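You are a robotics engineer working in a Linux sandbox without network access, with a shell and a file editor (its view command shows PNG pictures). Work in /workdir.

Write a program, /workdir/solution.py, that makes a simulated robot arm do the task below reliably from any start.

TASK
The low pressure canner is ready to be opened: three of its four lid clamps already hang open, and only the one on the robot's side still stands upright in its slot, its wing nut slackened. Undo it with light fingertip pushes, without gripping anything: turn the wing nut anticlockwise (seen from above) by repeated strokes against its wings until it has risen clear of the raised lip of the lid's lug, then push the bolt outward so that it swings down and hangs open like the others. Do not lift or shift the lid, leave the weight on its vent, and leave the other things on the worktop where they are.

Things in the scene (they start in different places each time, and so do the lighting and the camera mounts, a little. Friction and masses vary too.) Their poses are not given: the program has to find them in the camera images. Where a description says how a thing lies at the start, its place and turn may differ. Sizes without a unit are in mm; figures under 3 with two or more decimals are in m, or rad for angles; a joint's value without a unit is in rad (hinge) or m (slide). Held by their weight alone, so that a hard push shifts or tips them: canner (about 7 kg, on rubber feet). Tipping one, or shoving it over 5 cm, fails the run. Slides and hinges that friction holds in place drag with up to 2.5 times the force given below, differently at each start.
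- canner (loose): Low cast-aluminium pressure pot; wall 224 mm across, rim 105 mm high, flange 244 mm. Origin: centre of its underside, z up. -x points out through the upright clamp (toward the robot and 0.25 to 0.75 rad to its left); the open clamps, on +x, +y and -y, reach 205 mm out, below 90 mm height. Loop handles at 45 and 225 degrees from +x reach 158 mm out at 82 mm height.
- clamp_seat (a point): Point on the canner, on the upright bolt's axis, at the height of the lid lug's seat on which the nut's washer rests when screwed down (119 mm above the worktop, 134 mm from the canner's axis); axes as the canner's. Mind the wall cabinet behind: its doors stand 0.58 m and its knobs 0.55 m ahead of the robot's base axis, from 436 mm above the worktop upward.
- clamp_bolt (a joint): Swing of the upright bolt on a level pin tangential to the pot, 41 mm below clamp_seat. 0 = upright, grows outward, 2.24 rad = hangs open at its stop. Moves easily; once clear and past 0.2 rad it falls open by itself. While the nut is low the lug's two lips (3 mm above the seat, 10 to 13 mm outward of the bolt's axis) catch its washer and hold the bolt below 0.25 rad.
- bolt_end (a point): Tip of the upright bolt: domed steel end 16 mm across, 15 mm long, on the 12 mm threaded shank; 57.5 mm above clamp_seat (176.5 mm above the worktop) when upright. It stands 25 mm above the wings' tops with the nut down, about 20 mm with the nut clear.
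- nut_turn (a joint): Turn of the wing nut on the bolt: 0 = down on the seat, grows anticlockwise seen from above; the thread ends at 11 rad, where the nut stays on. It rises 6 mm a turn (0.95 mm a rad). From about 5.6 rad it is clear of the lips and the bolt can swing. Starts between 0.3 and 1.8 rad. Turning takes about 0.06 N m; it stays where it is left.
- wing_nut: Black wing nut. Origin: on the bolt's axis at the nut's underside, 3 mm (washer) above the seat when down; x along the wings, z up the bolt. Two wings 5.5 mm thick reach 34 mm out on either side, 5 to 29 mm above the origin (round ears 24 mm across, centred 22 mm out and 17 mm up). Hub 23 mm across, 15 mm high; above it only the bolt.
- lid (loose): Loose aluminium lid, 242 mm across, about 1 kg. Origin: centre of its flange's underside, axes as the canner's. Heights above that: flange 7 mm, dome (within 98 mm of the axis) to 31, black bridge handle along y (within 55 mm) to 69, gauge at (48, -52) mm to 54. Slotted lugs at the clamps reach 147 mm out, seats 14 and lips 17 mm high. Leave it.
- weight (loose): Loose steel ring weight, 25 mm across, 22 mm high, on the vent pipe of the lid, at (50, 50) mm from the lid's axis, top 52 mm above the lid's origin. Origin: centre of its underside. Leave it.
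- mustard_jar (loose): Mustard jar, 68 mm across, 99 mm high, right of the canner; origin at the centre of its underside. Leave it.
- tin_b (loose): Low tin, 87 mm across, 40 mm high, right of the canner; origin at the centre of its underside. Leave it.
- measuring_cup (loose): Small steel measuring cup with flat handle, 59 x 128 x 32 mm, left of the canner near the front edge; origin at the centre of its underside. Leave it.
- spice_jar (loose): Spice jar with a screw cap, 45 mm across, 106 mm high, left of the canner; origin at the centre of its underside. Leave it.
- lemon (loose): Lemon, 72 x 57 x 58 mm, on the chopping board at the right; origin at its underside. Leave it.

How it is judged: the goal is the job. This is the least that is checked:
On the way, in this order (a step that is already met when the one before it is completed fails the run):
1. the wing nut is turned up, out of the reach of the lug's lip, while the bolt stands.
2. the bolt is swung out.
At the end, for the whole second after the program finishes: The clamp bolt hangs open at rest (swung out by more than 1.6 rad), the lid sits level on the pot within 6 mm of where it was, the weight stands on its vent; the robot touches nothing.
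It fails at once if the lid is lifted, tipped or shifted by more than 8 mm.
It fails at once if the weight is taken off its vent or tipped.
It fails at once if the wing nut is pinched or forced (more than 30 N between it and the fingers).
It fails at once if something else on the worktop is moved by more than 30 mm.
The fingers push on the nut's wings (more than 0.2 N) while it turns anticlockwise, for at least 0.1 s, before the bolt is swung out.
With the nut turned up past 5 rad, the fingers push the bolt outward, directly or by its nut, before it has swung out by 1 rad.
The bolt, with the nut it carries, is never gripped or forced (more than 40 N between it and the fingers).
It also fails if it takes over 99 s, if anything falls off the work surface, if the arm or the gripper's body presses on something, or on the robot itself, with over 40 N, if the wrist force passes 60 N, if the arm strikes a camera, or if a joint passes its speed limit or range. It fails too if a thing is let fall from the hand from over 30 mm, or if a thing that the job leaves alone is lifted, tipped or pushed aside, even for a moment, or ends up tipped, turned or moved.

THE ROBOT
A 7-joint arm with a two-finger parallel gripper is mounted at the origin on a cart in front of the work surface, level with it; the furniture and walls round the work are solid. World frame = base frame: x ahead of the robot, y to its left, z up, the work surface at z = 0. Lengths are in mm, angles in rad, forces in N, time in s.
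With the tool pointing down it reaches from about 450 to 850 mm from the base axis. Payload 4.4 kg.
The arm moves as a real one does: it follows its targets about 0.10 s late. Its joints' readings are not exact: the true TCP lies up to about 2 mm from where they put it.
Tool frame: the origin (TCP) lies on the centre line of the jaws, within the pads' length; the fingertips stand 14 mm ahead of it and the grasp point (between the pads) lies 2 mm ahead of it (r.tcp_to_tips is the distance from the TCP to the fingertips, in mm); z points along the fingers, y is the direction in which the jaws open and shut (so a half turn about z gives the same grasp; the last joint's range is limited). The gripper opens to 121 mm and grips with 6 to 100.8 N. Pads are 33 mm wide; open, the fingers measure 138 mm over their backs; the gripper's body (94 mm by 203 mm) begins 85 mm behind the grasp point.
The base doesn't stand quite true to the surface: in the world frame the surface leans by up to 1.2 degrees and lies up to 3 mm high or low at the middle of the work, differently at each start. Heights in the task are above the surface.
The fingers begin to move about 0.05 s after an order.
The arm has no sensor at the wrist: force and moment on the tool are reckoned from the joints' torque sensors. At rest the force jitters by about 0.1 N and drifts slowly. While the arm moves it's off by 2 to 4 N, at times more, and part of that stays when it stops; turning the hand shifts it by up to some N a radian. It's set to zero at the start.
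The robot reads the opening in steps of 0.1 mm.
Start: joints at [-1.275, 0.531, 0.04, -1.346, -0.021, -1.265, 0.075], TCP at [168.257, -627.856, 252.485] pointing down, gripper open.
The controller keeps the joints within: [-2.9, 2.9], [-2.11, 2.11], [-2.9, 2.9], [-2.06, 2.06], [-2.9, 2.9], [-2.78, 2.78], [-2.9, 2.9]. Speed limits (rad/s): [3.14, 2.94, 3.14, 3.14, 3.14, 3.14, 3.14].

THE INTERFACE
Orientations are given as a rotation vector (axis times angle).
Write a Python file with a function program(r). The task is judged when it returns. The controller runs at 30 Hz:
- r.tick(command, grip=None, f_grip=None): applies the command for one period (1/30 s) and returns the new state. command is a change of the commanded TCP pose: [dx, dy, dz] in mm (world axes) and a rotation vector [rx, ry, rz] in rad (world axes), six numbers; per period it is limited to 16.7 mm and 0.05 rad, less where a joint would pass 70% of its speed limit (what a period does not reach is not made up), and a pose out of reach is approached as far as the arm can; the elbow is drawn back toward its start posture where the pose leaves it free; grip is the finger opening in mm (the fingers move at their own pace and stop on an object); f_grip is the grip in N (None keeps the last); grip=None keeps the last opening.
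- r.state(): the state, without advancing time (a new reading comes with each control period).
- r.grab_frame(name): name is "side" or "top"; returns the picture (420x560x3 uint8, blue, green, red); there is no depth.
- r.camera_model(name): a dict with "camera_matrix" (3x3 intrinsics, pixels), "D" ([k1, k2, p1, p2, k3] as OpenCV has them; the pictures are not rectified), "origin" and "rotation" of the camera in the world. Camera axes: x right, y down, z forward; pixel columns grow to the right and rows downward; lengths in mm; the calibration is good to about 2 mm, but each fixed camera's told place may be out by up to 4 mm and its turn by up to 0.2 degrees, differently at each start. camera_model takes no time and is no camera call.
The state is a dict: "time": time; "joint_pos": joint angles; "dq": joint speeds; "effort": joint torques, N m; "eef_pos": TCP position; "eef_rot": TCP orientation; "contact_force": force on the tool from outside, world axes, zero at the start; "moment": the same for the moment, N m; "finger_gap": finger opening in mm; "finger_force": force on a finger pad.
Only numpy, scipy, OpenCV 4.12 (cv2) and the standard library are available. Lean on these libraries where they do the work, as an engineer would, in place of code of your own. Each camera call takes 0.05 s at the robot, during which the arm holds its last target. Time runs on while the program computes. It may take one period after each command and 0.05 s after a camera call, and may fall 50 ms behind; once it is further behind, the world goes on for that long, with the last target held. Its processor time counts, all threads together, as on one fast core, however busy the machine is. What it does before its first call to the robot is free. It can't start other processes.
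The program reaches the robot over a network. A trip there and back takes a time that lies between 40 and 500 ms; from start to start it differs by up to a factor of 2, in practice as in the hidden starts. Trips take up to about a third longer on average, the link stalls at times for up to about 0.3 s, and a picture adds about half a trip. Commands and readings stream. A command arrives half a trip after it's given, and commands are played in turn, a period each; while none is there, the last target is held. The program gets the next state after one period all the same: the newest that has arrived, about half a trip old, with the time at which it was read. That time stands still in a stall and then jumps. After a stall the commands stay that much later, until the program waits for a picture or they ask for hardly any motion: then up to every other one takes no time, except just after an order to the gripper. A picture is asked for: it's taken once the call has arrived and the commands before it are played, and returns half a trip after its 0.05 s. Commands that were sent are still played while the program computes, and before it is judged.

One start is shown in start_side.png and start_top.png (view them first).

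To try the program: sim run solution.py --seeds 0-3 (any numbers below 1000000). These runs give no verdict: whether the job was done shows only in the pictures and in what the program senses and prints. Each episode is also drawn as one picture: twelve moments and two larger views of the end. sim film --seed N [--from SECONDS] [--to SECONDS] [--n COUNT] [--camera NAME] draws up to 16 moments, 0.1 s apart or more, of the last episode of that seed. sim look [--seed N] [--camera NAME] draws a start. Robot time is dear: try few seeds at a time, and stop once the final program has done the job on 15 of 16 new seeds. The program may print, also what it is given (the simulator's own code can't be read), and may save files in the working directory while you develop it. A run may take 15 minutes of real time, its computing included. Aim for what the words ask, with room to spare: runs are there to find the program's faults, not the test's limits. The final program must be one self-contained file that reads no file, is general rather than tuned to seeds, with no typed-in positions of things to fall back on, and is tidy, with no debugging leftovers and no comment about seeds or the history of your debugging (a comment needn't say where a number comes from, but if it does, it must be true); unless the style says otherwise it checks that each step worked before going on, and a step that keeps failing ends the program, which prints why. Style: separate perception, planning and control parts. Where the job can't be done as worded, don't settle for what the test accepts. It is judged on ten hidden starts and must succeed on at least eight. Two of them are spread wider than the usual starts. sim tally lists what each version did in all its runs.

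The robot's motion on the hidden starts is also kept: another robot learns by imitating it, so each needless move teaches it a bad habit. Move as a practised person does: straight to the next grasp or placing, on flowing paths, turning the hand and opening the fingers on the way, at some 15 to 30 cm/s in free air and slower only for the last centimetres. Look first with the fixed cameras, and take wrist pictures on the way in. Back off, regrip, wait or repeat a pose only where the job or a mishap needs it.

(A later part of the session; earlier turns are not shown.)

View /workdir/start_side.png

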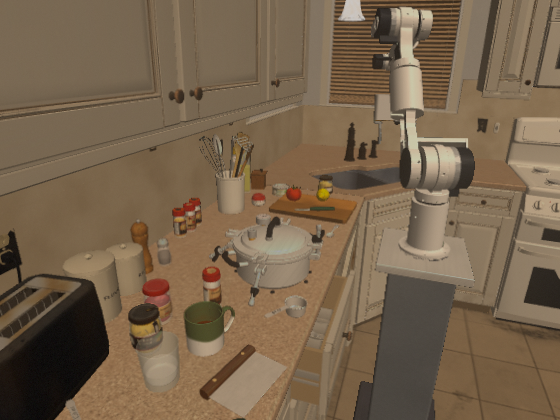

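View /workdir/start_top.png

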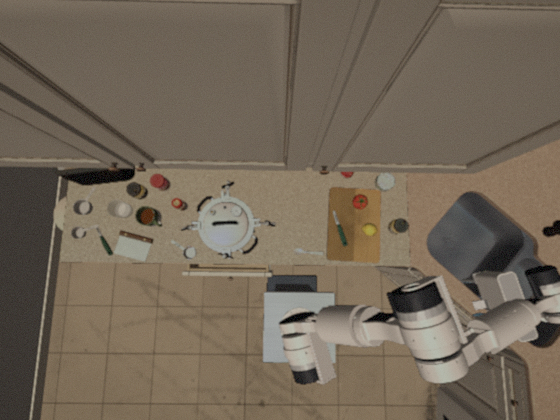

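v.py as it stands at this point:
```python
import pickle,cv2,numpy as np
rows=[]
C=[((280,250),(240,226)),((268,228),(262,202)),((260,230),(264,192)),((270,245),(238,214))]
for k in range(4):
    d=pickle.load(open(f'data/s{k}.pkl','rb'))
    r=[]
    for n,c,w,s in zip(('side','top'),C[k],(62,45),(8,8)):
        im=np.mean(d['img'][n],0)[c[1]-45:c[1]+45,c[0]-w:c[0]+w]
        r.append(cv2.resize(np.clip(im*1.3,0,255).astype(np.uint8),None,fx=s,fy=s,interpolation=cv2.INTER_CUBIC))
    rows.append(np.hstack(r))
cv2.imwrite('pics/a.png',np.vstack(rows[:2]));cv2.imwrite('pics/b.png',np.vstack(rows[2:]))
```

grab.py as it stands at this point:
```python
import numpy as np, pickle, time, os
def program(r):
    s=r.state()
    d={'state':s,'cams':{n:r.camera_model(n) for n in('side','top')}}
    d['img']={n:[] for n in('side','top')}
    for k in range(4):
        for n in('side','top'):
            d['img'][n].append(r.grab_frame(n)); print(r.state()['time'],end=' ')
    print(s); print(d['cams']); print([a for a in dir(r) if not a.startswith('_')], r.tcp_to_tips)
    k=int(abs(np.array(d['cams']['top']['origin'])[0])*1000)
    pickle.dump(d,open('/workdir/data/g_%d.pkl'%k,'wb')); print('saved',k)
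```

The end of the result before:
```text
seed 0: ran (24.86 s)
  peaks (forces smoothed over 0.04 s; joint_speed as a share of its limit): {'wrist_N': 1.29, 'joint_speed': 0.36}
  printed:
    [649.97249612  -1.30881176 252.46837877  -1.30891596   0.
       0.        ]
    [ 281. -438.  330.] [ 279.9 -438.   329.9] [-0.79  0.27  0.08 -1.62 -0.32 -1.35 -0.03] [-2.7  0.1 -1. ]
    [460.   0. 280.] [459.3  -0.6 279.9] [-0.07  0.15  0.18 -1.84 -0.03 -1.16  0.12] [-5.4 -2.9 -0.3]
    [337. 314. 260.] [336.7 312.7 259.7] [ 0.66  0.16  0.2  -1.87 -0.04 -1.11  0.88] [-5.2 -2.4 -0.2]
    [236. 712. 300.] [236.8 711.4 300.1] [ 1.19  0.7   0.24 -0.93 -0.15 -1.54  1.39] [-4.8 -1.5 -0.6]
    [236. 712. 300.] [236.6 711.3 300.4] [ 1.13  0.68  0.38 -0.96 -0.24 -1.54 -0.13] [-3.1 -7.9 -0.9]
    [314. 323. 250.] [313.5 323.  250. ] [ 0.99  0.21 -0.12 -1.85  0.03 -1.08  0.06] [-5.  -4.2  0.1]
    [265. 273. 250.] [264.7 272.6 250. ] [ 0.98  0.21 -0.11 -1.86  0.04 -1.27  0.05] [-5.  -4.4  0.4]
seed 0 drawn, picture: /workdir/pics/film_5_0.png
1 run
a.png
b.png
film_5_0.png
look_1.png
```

```bash
cd /workdir; cat > v.py <<'E'
import pickle,cv2,numpy as np
from scipy.spatial.transform import Rotation as R
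log,pics,cams=pickle.load(open('data/probe.pkl','rb'))
def proj(c,P):
    Rc=R.from_rotvec(c['rotation']).inv()
    return cv2.projectPoints(np.array(P,float).reshape(-1,3),Rc.as_rotvec(),-Rc.apply(c['origin']),c['camera_matrix'],c['D'])[0][:,0]
t=[]
for i in (1,2,3,4,5,6):
    im,s=pics[i];u=proj(cams['side'],s['eef_pos'])[0];k=3 if i in(3,4) else 5
    M=np.array([[k,0,280-k*u[0]],[0,k,500-k*u[1]]],float)
    a=cv2.warpAffine(np.clip(im['side']*1.4,0,255).astype(np.uint8),M,(560,640),flags=cv2.INTER_CUBIC)
    Q=R.from_rotvec(s['eef_rot'])
    for q in proj(cams['side'],s['eef_pos']+Q.apply([[x,y,14] for x in(-16.5,16.5) for y in(-8.5,8.5)])):
        cv2.circle(a,tuple(np.round(M@np.r_[q,1]).astype(int)),2,(0,255,0),-1)
    t.append(a)
cv2.imwrite('pics/a.png',np.vstack([np.hstack(t[:3]),np.hstack(t[3:])]))
E
python3 v.py
```

View /workdir/pics/a.png

View /workdir/pics/film_5_0.png

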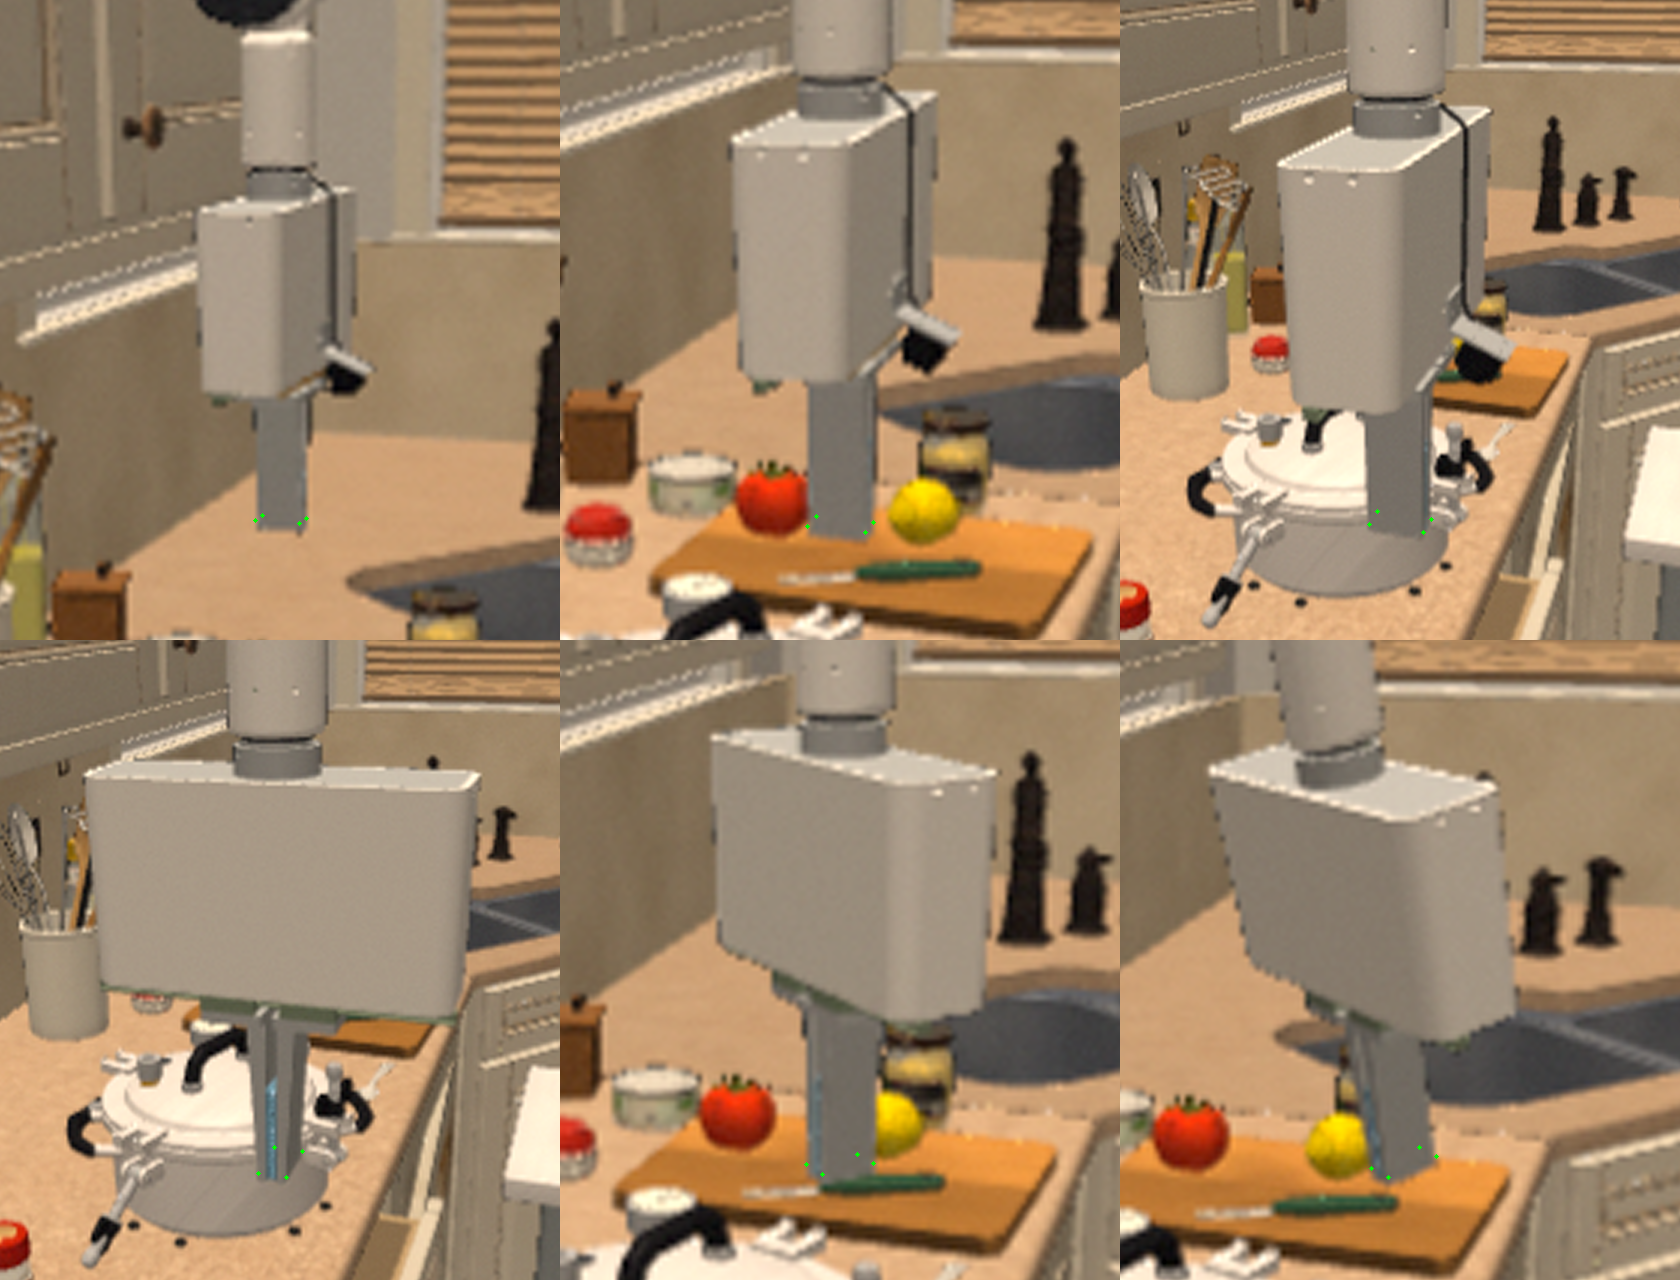

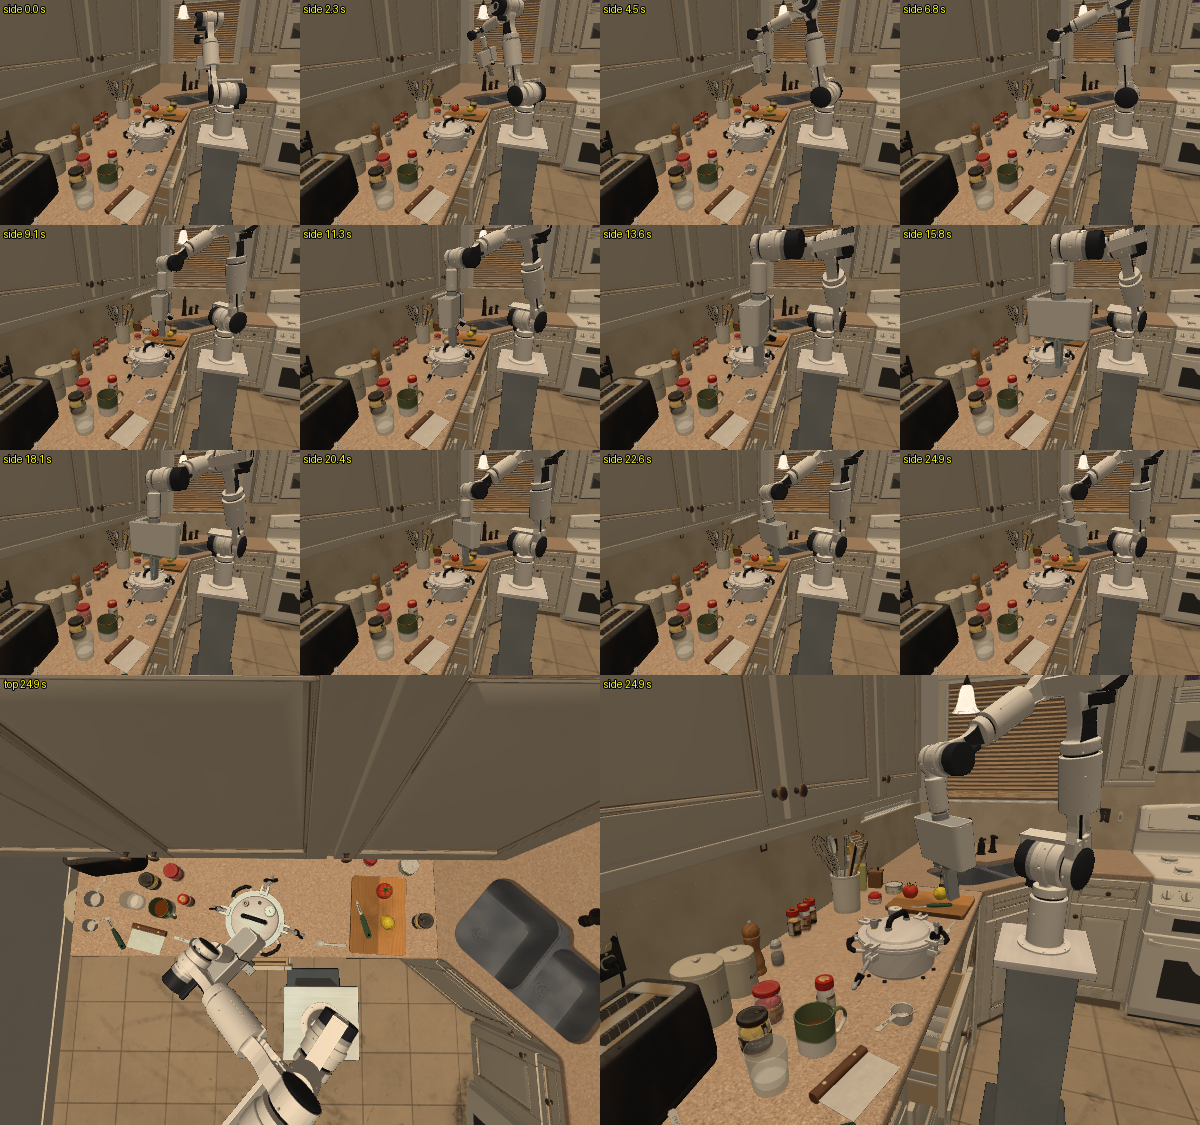

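```bash
cd /workdir; cat > kin.py <<'E'
import pickle,numpy as np
from scipy.spatial.transform import Rotation as R
from scipy.optimize import least_squares
def fk(x,q,sg,full=False):
    q=np.atleast_2d(q)
    off=[[0,0,0],[x[0],x[1],x[2]],[0,0,0],[x[3],x[4],x[5]],[x[6],0,0],[x[7],x[8],x[9]],[x[10],0,0]]
    p=np.zeros((len(q),3));Q=R.identity(len(q));P=[]
    for i in range(7):
        p=p+Q.apply(off[i]);P.append(p);ax=np.array([0,0,1.]) if i%2==0 else np.array([0,1.,0])
        Q=Q*R.from_rotvec(np.outer(q[:,i]*sg[i],ax))
    if full: return P
    return p+Q.apply([0,0,x[11]]),Q*R.from_euler('z',x[12])
if __name__=='__main__':
    log,pics,cams=pickle.load(open('data/probe.pkl','rb'))
    q=np.array([l[0]['joint_pos'] for l in log])[::4];p=np.array([l[0]['eef_pos'] for l in log])[::4];Q=R.from_rotvec([l[0]['eef_rot'] for l in log][::4])
    sg=[1,1,1,-1,1,-1,1]
    def f(x):
        a,b=fk(x,q,sg);return np.r_[(a-p).ravel(),300*(b*Q.inv()).as_rotvec().ravel()]
    s=least_squares(f,[0,0,300,0,0,500,0,0,0,400,0,400,3.1]);print(np.round(s.x,2),s.fun.std())
    np.save('data/kin.npy',s.x)
    for z in (150,170,200,250):
        def g(v):
            a,b=fk(s.x,[0,v[0],0,-2.06,0,v[1],0],sg);return [a[0,2]-z,300*b.apply([0,0,1])[0,0]]
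        v=least_squares(g,[.2,-1]).x;a,b=fk(s.x,[0,v[0],0,-2.06,0,v[1],0],sg);print(z,a,np.hypot(*a[0,:2]))
    F=np.array([l[0]['contact_force'] for l in log]);np.set_printoptions(suppress=True,linewidth=200);print(np.round(F[::8].T,1))
E
python3 kin.py
cat > grab.py <<'E'
import numpy as np, pickle
def program(r):
    d={'cams':{n:r.camera_model(n) for n in('side','top')}}
    d['img']={n:[r.grab_frame(n)] for n in('side','top')}
    k=int(abs(np.array(d['cams']['top']['origin'])[0])*1000)
    pickle.dump(d,open('/workdir/data/g_%d.pkl'%k,'wb')); print('saved',k)
E
sim run grab.py --seeds 4-23 > g.log; awk '/^seed [0-9]+:/{s=$2+0} /saved/{print "mv data/g_"$2".pkl data/s"s".pkl"}' g.log | sh; ls data; python3 -c "import matplotlib"
```

```text
[ -0.    82.68 286.99  -0.   -70.32 520.97  -0.     0.   -50.44 400.08
  -0.   361.81   3.14] 1.032948247958256e-13
150 [[430.16028259 -38.08       150.        ]] 431.8425119391739
170 [[419.10030866 -38.08       170.        ]] 420.8267519038393
200 [[400.0698298 -38.08      200.       ]] 401.8780351274943
250 [[360.65755048 -38.08       250.        ]] 362.6623155470326
[[ 0.  -0.  -1.6 -2.  -1.5 -2.  -3.1 -2.9 -2.8 -3.2 -4.7 -4.9 -4.5 -4.5 -4.6 -5.4 -5.8 -5.8 -5.3 -5.5 -5.6 -5.9 -5.  -4.  -4.  -4.6 -6.1 -5.7 -5.2 -5.3 -5.3 -5.4 -5.8 -5.8 -5.7 -5.1 -3.8 -4.9 -5.7
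  -5.1 -4.9 -5.  -5.7 -5.9 -5.4 -5.5 -4.4 -2.7 -3.1 -3.1 -3.5 -4.3 -5.2 -2.9 -4.2 -4.3 -5.3 -4.4 -6.2 -4.9 -4.8 -4.8 -4.6 -4.9 -4.3 -5.2 -5.2 -4.9]
 [ 0.  -0.  -1.8 -0.6 -0.5 -0.8  0.4  0.1  0.4 -0.2 -1.6 -1.8 -2.  -1.2 -2.2 -1.9 -2.2 -2.6 -2.8 -2.8 -3.4 -3.2 -3.5 -2.2 -2.2 -2.2 -2.5 -2.2 -2.4 -2.7 -3.8 -2.8 -2.9 -3.5 -2.7 -2.7 -2.4 -2.2 -1.6
  -1.8 -1.8 -1.6 -2.7 -4.6 -5.8 -6.9 -8.6 -8.8 -7.9 -7.9 -7.5 -8.8 -6.5 -6.7 -7.7 -6.6 -5.6 -6.1 -6.  -4.6 -4.1 -4.1 -4.3 -3.7 -3.9 -4.4 -4.6 -4.4]
 [ 0.  -0.1 -0.7 -1.2 -0.5  0.1 -0.1 -1.1 -1.4 -1.5 -0.5 -1.4 -0.4 -0.1 -0.9  0.2 -1.3  0.2 -0.  -0.6 -0.5 -0.4 -0.7 -1.1  0.  -0.5  0.3 -0.4 -0.2 -0.2 -0.1 -0.2  0.4 -0.9 -0.8 -0.5 -0.6 -0.8 -0.5
  -0.6 -0.4 -0.4 -0.3 -0.7 -0.8 -0.  -0.4 -1.  -1.1 -0.9 -0.5 -1.5 -1.1  0.5 -0.8  0.6 -0.7 -0.2 -1.5 -0.2  0.1  0.1  0.7 -0.1 -0.5  0.5  0.2  0.4]]
kin.npy
probe.pkl
s0.pkl
s1.pkl
s10.pkl
s11.pkl
s12.pkl
s13.pkl
s14.pkl
s15.pkl
s16.pkl
s17.pkl
s18.pkl
s19.pkl
s2.pkl
s20.pkl
s21.pkl
s22.pkl
s23.pkl
s3.pkl
s4.pkl
s5.pkl
s6.pkl
s7.pkl
s8.pkl
s9.pkl
Traceback (most recent call last):
  File "<string>", line 1, in <module>
    import matplotlib
ModuleNotFoundError: No module named 'matplotlib'
```

```bash
cd /workdir; cat > per.py <<'E'
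import pickle,time,cv2,numpy as np
from scipy.spatial.transform import Rotation as R
from scipy.optimize import least_squares
np.set_printoptions(suppress=True,linewidth=200,precision=2)
class Cam:
    def __init__(s,m):
        s.K=np.array(m['camera_matrix']);s.D=np.array(m['D']);s.o=np.array(m['origin']);s.R=R.from_rotvec(m['rotation']).as_matrix()
    def project(s,P):
        c=(P-s.o)@s.R;n=c[...,:2]/c[...,2:];n=n*(1+s.D[0]*(n**2).sum(-1,keepdims=True))
        return n*s.K[0,0]+s.K[:2,2],s.K[0,0]/c[...,2]
def darkness(im):
    v=im.max(2);bg=cv2.morphologyEx(cv2.medianBlur(v,3),cv2.MORPH_CLOSE,cv2.getStructuringElement(cv2.MORPH_ELLIPSE,(15,15))).astype(np.float32)
    return np.clip((0.85-v/np.maximum(bg,1))/0.65,0,1).astype(np.float32)
def load(k):
    d=pickle.load(open(f'data/s{k}.pkl','rb'));return [(Cam(d['cams'][n]),d['img'][n][0]) for n in('side','top')]
def rz(a): return R.from_euler('z',a).as_matrix()
def coarse(V):
    dk=[[0,y,z] for y,z in((-46,148),(-38,161),(-20,167),(0,168),(20,167),(38,161),(46,148))]
    lp=np.array([[143,-35,82],[151,-18,82],[152,0,82],[151,18,82],[143,35,82]])
    dk=np.vstack([dk,lp@rz(np.pi/4).T,lp@rz(5*np.pi/4).T])
    br=np.array([[x,y,132] for x in(-60,-25,25) for y in(-40,0,40)])
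    X,Y=np.meshgrid(np.arange(250,750,4.),np.arange(-300,550,4.));G=np.stack([X,Y,0*X],-1)
    best=(-9,)
    D=[cv2.GaussianBlur(darkness(im),(0,0),1) for c,im in V]
    for yaw in np.arange(-1.1,0.11,0.06):
        S=0
        for (c,im),d in zip(V,D):
            for P,w in((dk,1/len(dk)),(br,-1/len(br))):
                for p in P@rz(yaw).T:
                    S=S+w*cv2.remap(d,c.project(G+p)[0].astype(np.float32),None,cv2.INTER_LINEAR)
        i=S.argmax()
        if S.flat[i]>best[0]:best=(S.flat[i],X.flat[i],Y.flat[i],yaw)
    return np.array(best)
if __name__=='__main__':
    out=[];T=[]
    for k in range(24):
        V=load(k);b=coarse(V);out.append(b);bolt=b[1:3]-134*np.array([np.cos(b[3]),np.sin(b[3])]);print(k,b,bolt,round(np.hypot(*bolt)))
        t=[]
        for c,im in V:
            u=c.project(np.r_[b[1:3],100])[0];M=np.array([[2,0,110-2*u[0]],[0,2,90-2*u[1]]])
            t+=[cv2.warpAffine(im,M,(220,180)),cv2.warpAffine(cv2.cvtColor((255*darkness(im)).astype(np.uint8),cv2.COLOR_GRAY2BGR),M,(220,180))]
        T.append(np.hstack(t))
    np.save('data/coarse.npy',out)
    cv2.imwrite('pics/a.png',np.hstack([np.vstack(T[:12]),np.vstack(T[12:])]))
E
python3 per.py
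```

View /workdir/pics/a.png

```text
0 [  1.42 430.   276.    -0.32] [302.8  318.15] 439
1 [  1.52 514.   164.    -0.32] [386.8  206.15] 438
2 [  1.11 570.   164.    -0.74] [471.05 254.35] 535
3 [  1.51 466.   280.    -0.44] [344.76 337.08] 482
4 [  1.06 474.   228.    -0.98] [399.36 339.29] 524
5 [  1.35 574.   296.    -0.62] [464.94 373.86] 597
6 [  1.26 550.   316.    -0.62] [440.94 393.86] 591
7 [  1.48 474.   248.    -0.38] [349.56 297.7 ] 459
8 [  1.26 526.   276.    -0.2 ] [394.67 302.62] 497
9 [  1.08 558.   228.    -0.5 ] [440.4  292.24] 529
10 [  0.88 538.   152.    -0.98] [463.36 263.29] 533
11 [  0.9 494.  228.   -1.1] [433.22 347.42] 555
12 [  1.4 426.  316.   -0.2] [294.67 342.62] 452
13 [  1.36 470.   304.    -0.56] [356.47 375.18] 518
14 [  1.39 486.   204.    -0.26] [356.5  238.45] 429
15 [  1.17 530.   256.    -0.74] [431.05 346.35] 553
16 [  1.16 490.   244.    -0.8 ] [396.64 340.13] 523
17 [  1.04 546.   200.    -0.86] [458.57 301.55] 549
18 [  1.37 522.   244.    -0.68] [417.81 328.26] 531
19 [  1.32 434.   308.    -0.26] [304.5  342.45] 458
20 [  1.44 518.   172.    -0.56] [404.47 243.18] 472
21 [  1.21 498.   264.    -0.68] [393.81 348.26] 526
22 [  1.15 542.   252.    -0.62] [432.94 329.86] 544
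23 [  1.42 458.   348.    -0.62] [348.94 425.86] 551
```

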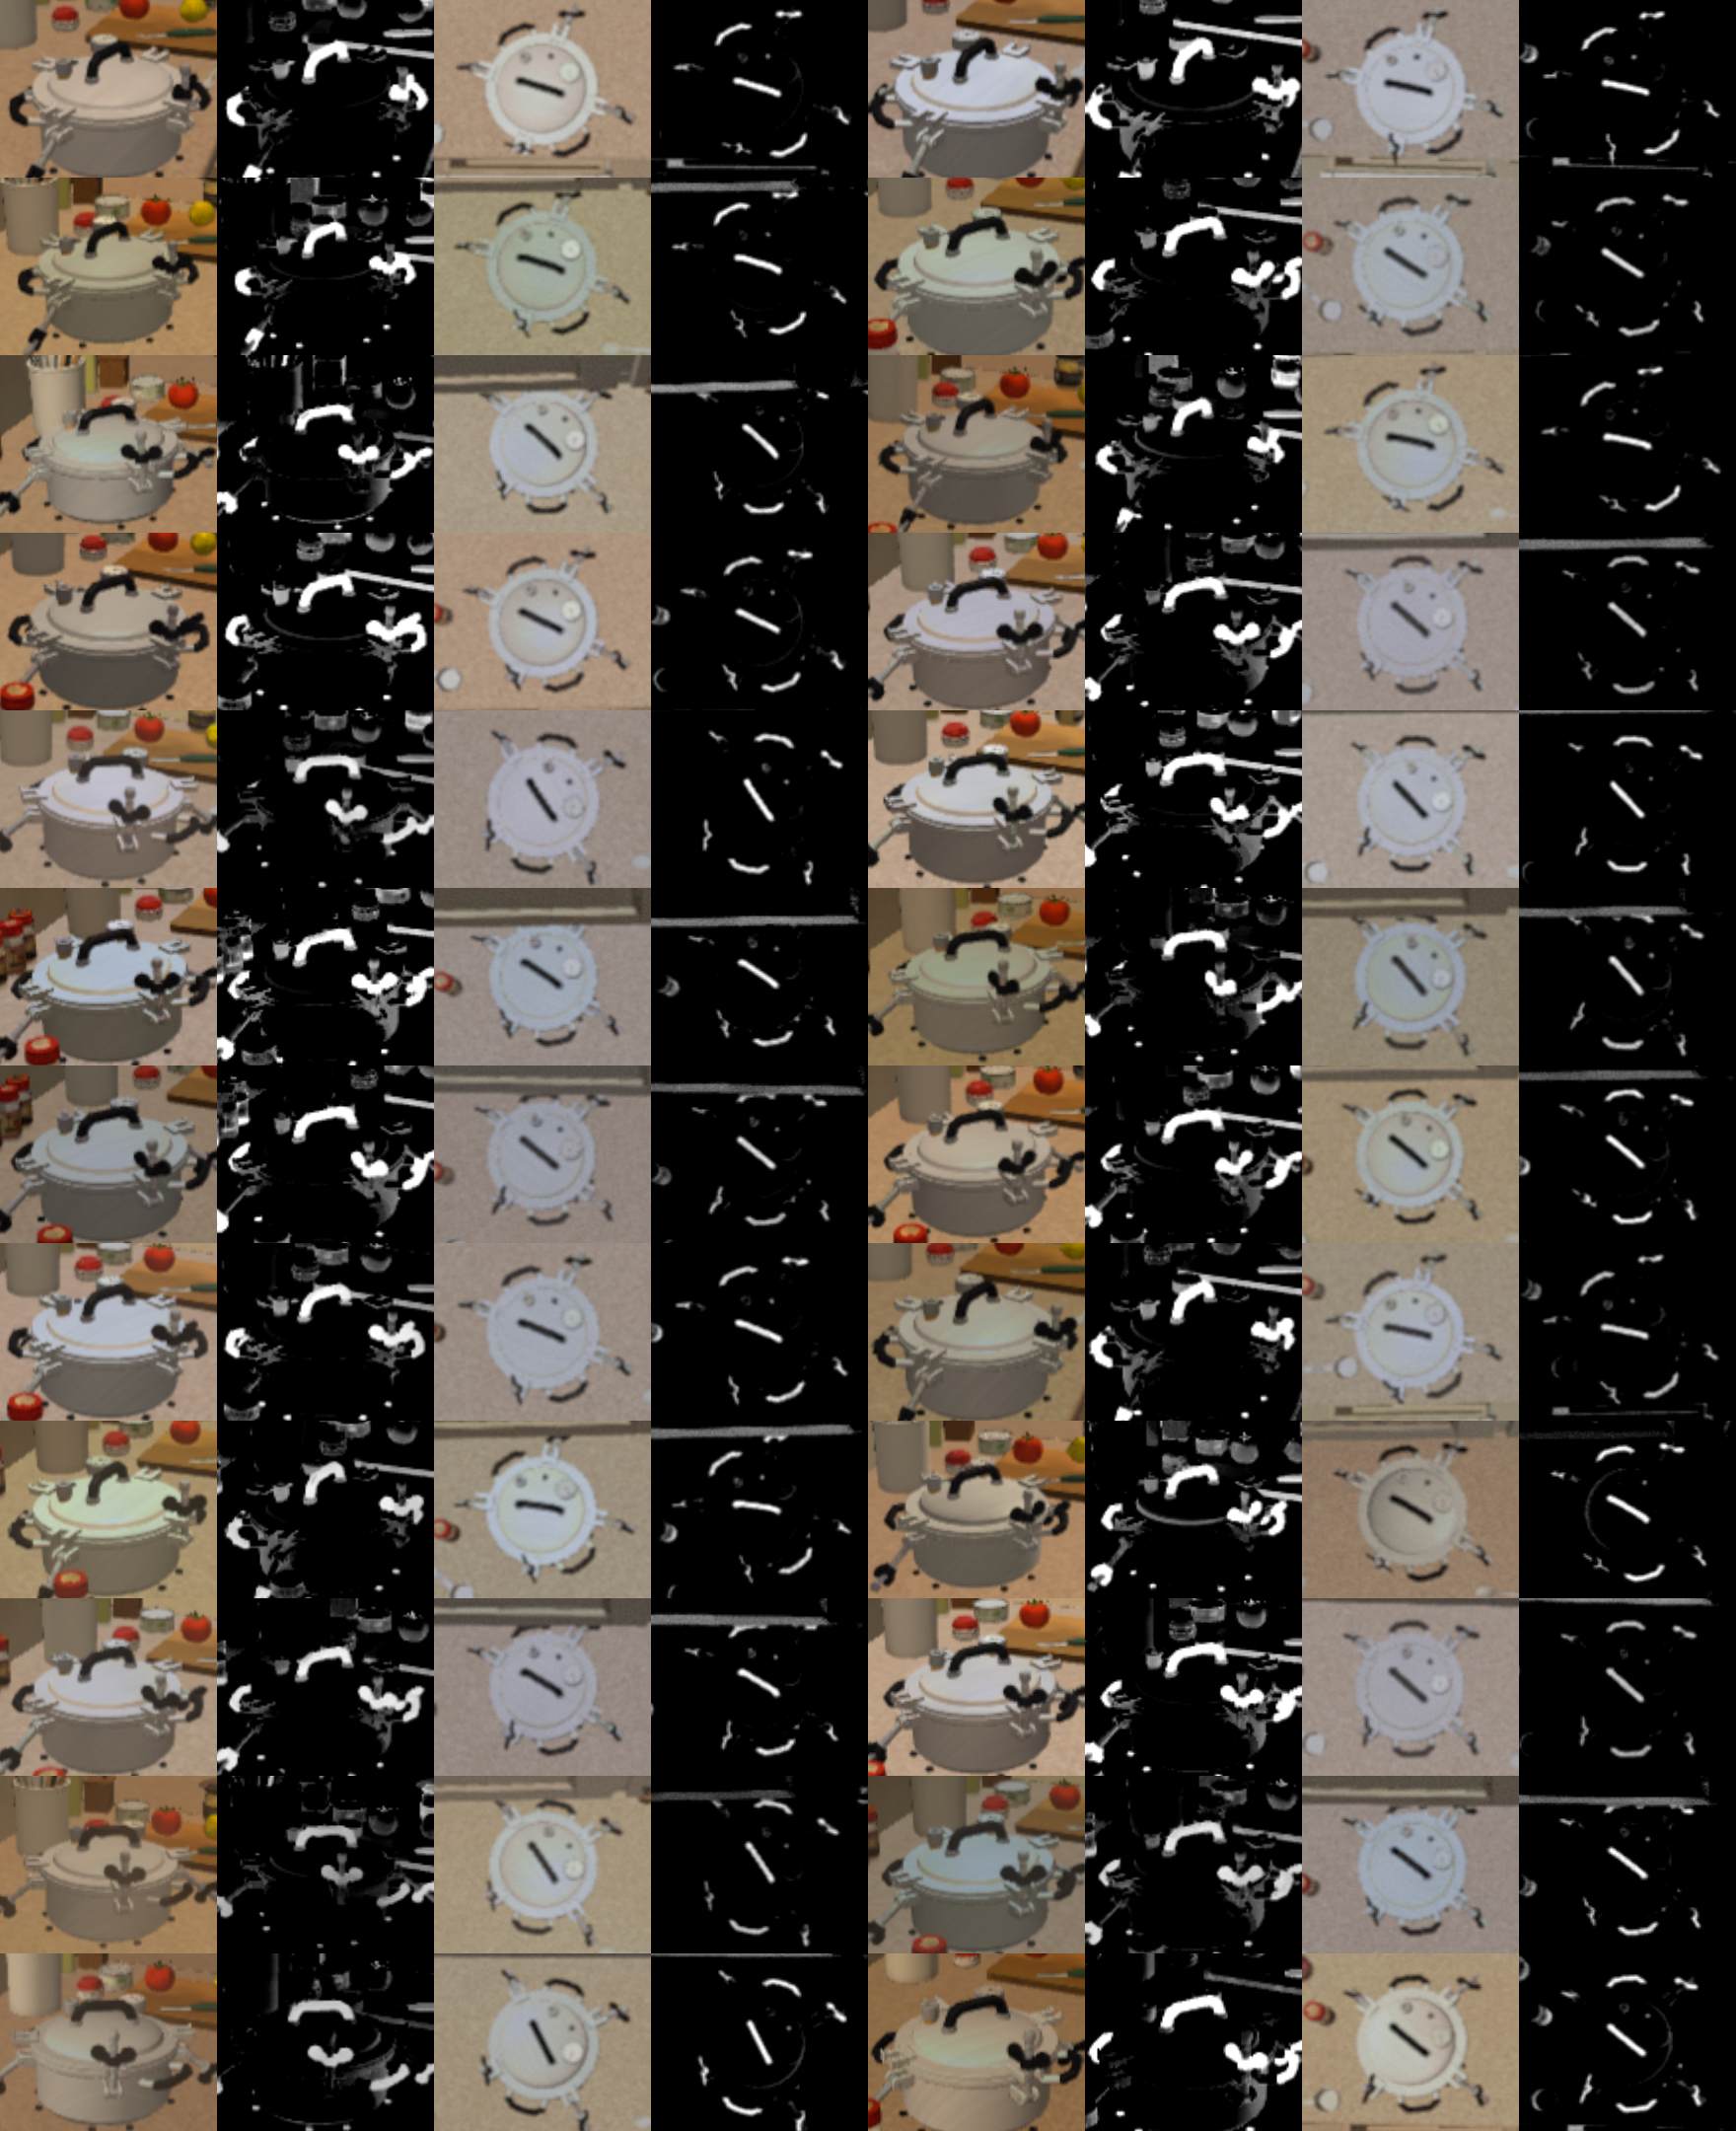

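```bash
cd /workdir; cat > shape.py <<'E'
from per import *
cv2.setNumThreads(1)
A=np.arange(16)*np.pi/8
i=np.arange(60)+.5;BALL=np.c_[np.sqrt(1-(1-i/30)**2)*np.cos(2.39996*i),np.sqrt(1-(1-i/30)**2)*np.sin(2.39996*i),1-i/30]
def ring(r,z): return np.c_[r*np.cos(A),r*np.sin(A),0*A+z]
def cyl(*p): return np.vstack([ring(*q) for q in p])
def tube(P,r): return [np.vstack([a+r*BALL,b+r*BALL]) for a,b in zip(P[:-1],P[1:])]
def clamp(az,turn,swing,rise=None):
    ear=np.vstack([np.c_[22+12*np.cos(A),0*A+y,17+12*np.sin(A)] for y in(-2.75,2.75)])
    web=np.array([[x,y,z] for y in(-2.75,2.75) for x,z in((8,3),(8,15),(22,5),(22,20))])
    h=44+(0.955*turn if rise is None else rise)
    P=[(p@rz(turn).T+[0,0,h],255) for p in(ear,ear*[-1,1,1],web,web*[-1,1,1],cyl((11.5,0),(10,15)))]
    P+=[(cyl((6,h+15),(6,84)),0),(cyl((8,84),(8,93),(4,98.5)),0)]
    Q=R.from_euler('y',-swing).as_matrix()
    return [((p@Q.T+[-134,0,78])@rz(az).T,s) for p,s in P]
def model(g):
    b=np.array([[0,g[0],g[1]],[0,g[2],g[3]],[0,g[4],g[5]]]);b=np.vstack([b,b[::-1]*[1,-1,1]])
    l=np.array([[g[7],g[8],g[12]],[g[9],g[10],g[12]]]);l=np.vstack([l,l[::-1]*[1,-1,1]])
    low=[(p@rz(a).T,255) for a in(np.pi/4,5*np.pi/4) for p in tube(l,g[11])]+[(cyl((108,2),(112,105)),0)]
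    for az,t in zip((np.pi/2,np.pi,-np.pi/2),g[13:16]): low+=clamp(az,t/20,2.24,g[16])
    lid=[(cyl((122,99),(121,112)),0)]+[(np.array([[x,y,z] for x in(110,147) for y in(-16,16) for z in(110,120)])@rz(a*np.pi/2).T,0) for a in range(4)]
    return low,lid,[(p,255) for p in tube(b,g[6])]
def render(c,box,L,x,sh,blur):
    Q=R.from_rotvec([x[4]/150,x[5]/150,0]).as_matrix()@rz(x[3]/150);S=6
    im=np.zeros((box[3]*S,box[2]*S),np.uint8)
    for lay in L:
        n=np.cumsum([len(p) for p,s in lay])[:-1];u,k=c.project(np.vstack([p for p,s in lay])@Q.T+x[:3])
        u=np.round(((u+sh-box[:2]+.5)*S-.5)*16).astype(np.int32)
        for kk,uu,s in sorted(zip([a.mean() for a in np.split(k,n)],np.split(u,n),[s for p,s in lay]),key=lambda t:t[0]):
            cv2.fillConvexPoly(im,cv2.convexHull(uu),s,cv2.LINE_8,4)
    return cv2.GaussianBlur(cv2.resize(im,None,fx=1/S,fy=1/S,interpolation=cv2.INTER_AREA).astype(np.float32)/255,(0,0),blur)
def dark2(im,box):
    v=im.max(2);bg=cv2.morphologyEx(cv2.medianBlur(v,3),cv2.MORPH_CLOSE,cv2.getStructuringElement(cv2.MORPH_ELLIPSE,(15,15))).astype(np.float32)
    sl=np.s_[box[1]:box[1]+box[3],box[0]:box[0]+box[2]];v=v[sl].astype(np.float32);bg=bg[sl];b=np.percentile(v,0.5)
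    return np.clip((bg-v)/np.maximum(bg-b,20),0,1)
FL=(0.5,0.15)
def sq(d,f): return np.clip((d-f)/(0.9-f),0,1)
def res(D,x,g,M=None,show=False):
    low,lid,up=M or model(g);L=[low,lid,up+clamp(0,x[6]/20,0)];o=[]
    for j,(c,box,d,m) in enumerate(D):
        r=sq(render(c,box,L,x,[x[7]/3*(j==0),0],g[17+j]/10),FL[j])
        o.append(np.dstack([r,d,r]) if show else (r-d)[m])
    return o if show else np.concatenate(o+[x[4:6]/3])
def gn(f,x,n,h=0.7,damp=.05):
    x=x.copy()
    for _ in range(n):
        r=f(x);J=np.array([(f(x+h*e)-f(x-h*e))/2/h for e in np.eye(len(x))]).T;w=1/(1+(r/.5)**2)
        x-=np.clip(np.linalg.solve(J.T@(J*w[:,None])+damp*np.eye(len(x)),J.T@(w*r)),-4,4)
    return x
g=np.array([47,143,40,160,22,166,7.5,138,34,151,18,6.5,82,15,31,0,8,5,7.])
C=np.load('data/coarse.npy');DD=[];X=[]
for k in range(24):
    x=np.array([C[k,1],C[k,2],0,C[k,3]*150,0,0,20,0]);D=[]
    for j,(c,im) in enumerate(load(k)):
        u=c.project(cyl((225,0),(160,185))+x[:3])[0];box=np.array(cv2.boundingRect(u.astype(np.float32)));D.append((c,box,sq(dark2(im,box),FL[j]),np.ones(box[:1:-1],bool)))
    M=model(g);ts=np.arange(-.5,2.6,.2)*20;x[6]=ts[np.argmin([(res(D,np.r_[x[:6],t,0],g,M)**2).sum() for t in ts])]
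    DD.append(D);X.append(x)
for it in range(5):
    M=model(g);X=[gn(lambda x:res(D,x,g,M),x,10 if it==0 else 3) for D,x in zip(DD,X)]
    def f(g):
        M=model(g);return np.concatenate([res(D,x,g,M) for D,x in zip(DD,X)])
    g=gn(f,g,2);print(g,(f(g)**2).sum())
T=[]
for k,(D,x) in enumerate(zip(DD,X)):
    print(k,x/[1,1,1,150,150/57.3,150/57.3,20,1])
    T.append(np.hstack([cv2.resize((o*255).astype(np.uint8),s,interpolation=cv2.INTER_NEAREST) for o,s in zip(res(D,x,g,show=True),((550,350),(350,350)))]))
print(np.mean(X,0),np.std(X,0));np.save('data/X.npy',X)
cv2.imwrite('pics/a.png',np.hstack([np.vstack(T[:5]),np.vstack(T[5:10])]))
E
time python3 shape.py
```

View /workdir/pics/a.png

```text
[ 46.33 143.5   39.67 160.21  23.18 165.84   8.14 137.89  38.57 149.79  20.9    6.98  81.83  12.34  28.38  -1.6    7.9    7.54  10.63] 7663.038741707927
[ 45.98 143.78  39.6  159.9   24.93 165.69   8.38 136.99  40.29 149.58  23.     7.05  81.48  10.41  25.43  -3.95   7.73   8.38  10.97] 6905.90072619604
[ 45.85 143.8   39.71 159.47  25.54 165.62   8.38 136.8   40.46 149.5   23.49   7.02  81.34   9.96  24.05  -6.24   7.45   8.37  10.76] 6538.836440297238
[ 45.77 143.74  39.83 159.03  26.17 165.5    8.36 136.81  40.39 149.47  23.49   7.01  81.22   9.8   23.8   -7.79   7.23   8.2   10.59] 6397.111796201442
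[ 45.76 143.63  39.93 158.67  26.64 165.42   8.34 136.82  40.4  149.47  23.42   6.99  81.14   9.7   23.72  -8.32   7.16   8.08  10.55] 6369.76556968914
0 [431.78 277.98  -1.16  -0.29   0.44   0.06   1.62   3.98]
1 [512.53 165.84   2.95  -0.32   0.02   1.01   0.84  -0.22]
2 [571.19 162.28  -5.11  -0.77   0.96  -0.4    0.93  -1.88]
3 [466.79 279.16   0.36  -0.46   0.15  -1.24   0.94  -1.24]
4 [467.54 225.53   3.72  -1.01  -0.16   1.1    0.93  -3.01]
5 [573.2  295.04   1.32  -0.6    1.05   0.02   0.95  -0.18]
6 [546.78 317.13   3.51  -0.66   0.24   0.45   0.29  -0.62]
7 [473.95 248.13   1.63  -0.4    0.71  -0.46   0.7   -1.99]
8 [524.46 278.03   0.97  -0.17  -0.16   0.22   0.58   0.4 ]
9 [561.94 227.3   -7.87  -0.52  -0.47   0.58   0.3    3.11]
10 [537.05 151.44  -1.76  -1.01   0.62   0.85   1.17  -0.2 ]
11 [490.08 223.78  -0.62  -1.09  -0.44  -0.2    1.31 -12.47]
12 [427.18 313.8   -0.3   -0.19  -0.49  -0.6    0.44  -1.72]
13 [473.62 309.01   2.6   -0.58   0.29   0.64   1.45   8.71]
14 [487.32 200.86   0.06  -0.24  -0.14  -0.49   1.28  -3.74]
15 [530.32 254.06  -3.66  -0.73   0.91  -0.26   1.14   1.48]
16 [484.32 240.01   2.15  -0.83  -0.39   0.08   0.5   -6.72]
17 [543.34 201.65   8.45  -0.88   0.78  -0.19   0.4   -0.21]
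18 [524.23 245.75   2.19  -0.71   0.3   -1.     1.7    0.94]
19 [433.16 309.13   2.8   -0.22   0.78  -0.64   0.95  -2.05]
20 [515.07 167.57   2.18  -0.55  -0.61  -0.77   1.54  -6.18]
21 [497.62 264.75  -1.05  -0.7   -0.44   0.95   0.66   6.9 ]
22 [541.51 248.41  -4.5   -0.64  -0.21   0.26   1.04   1.25]
23 [461.01 344.29  -4.05  -0.64  -0.62  -0.28   0.38   1.04]
[503.17 247.96   0.2  -88.83   0.34  -0.03  18.38  -0.61] [42.65 52.83  3.44 39.37  1.4   1.66  8.32  4.21]

real	1m17.060s
user	1m18.798s
sys	0m2.268s
```

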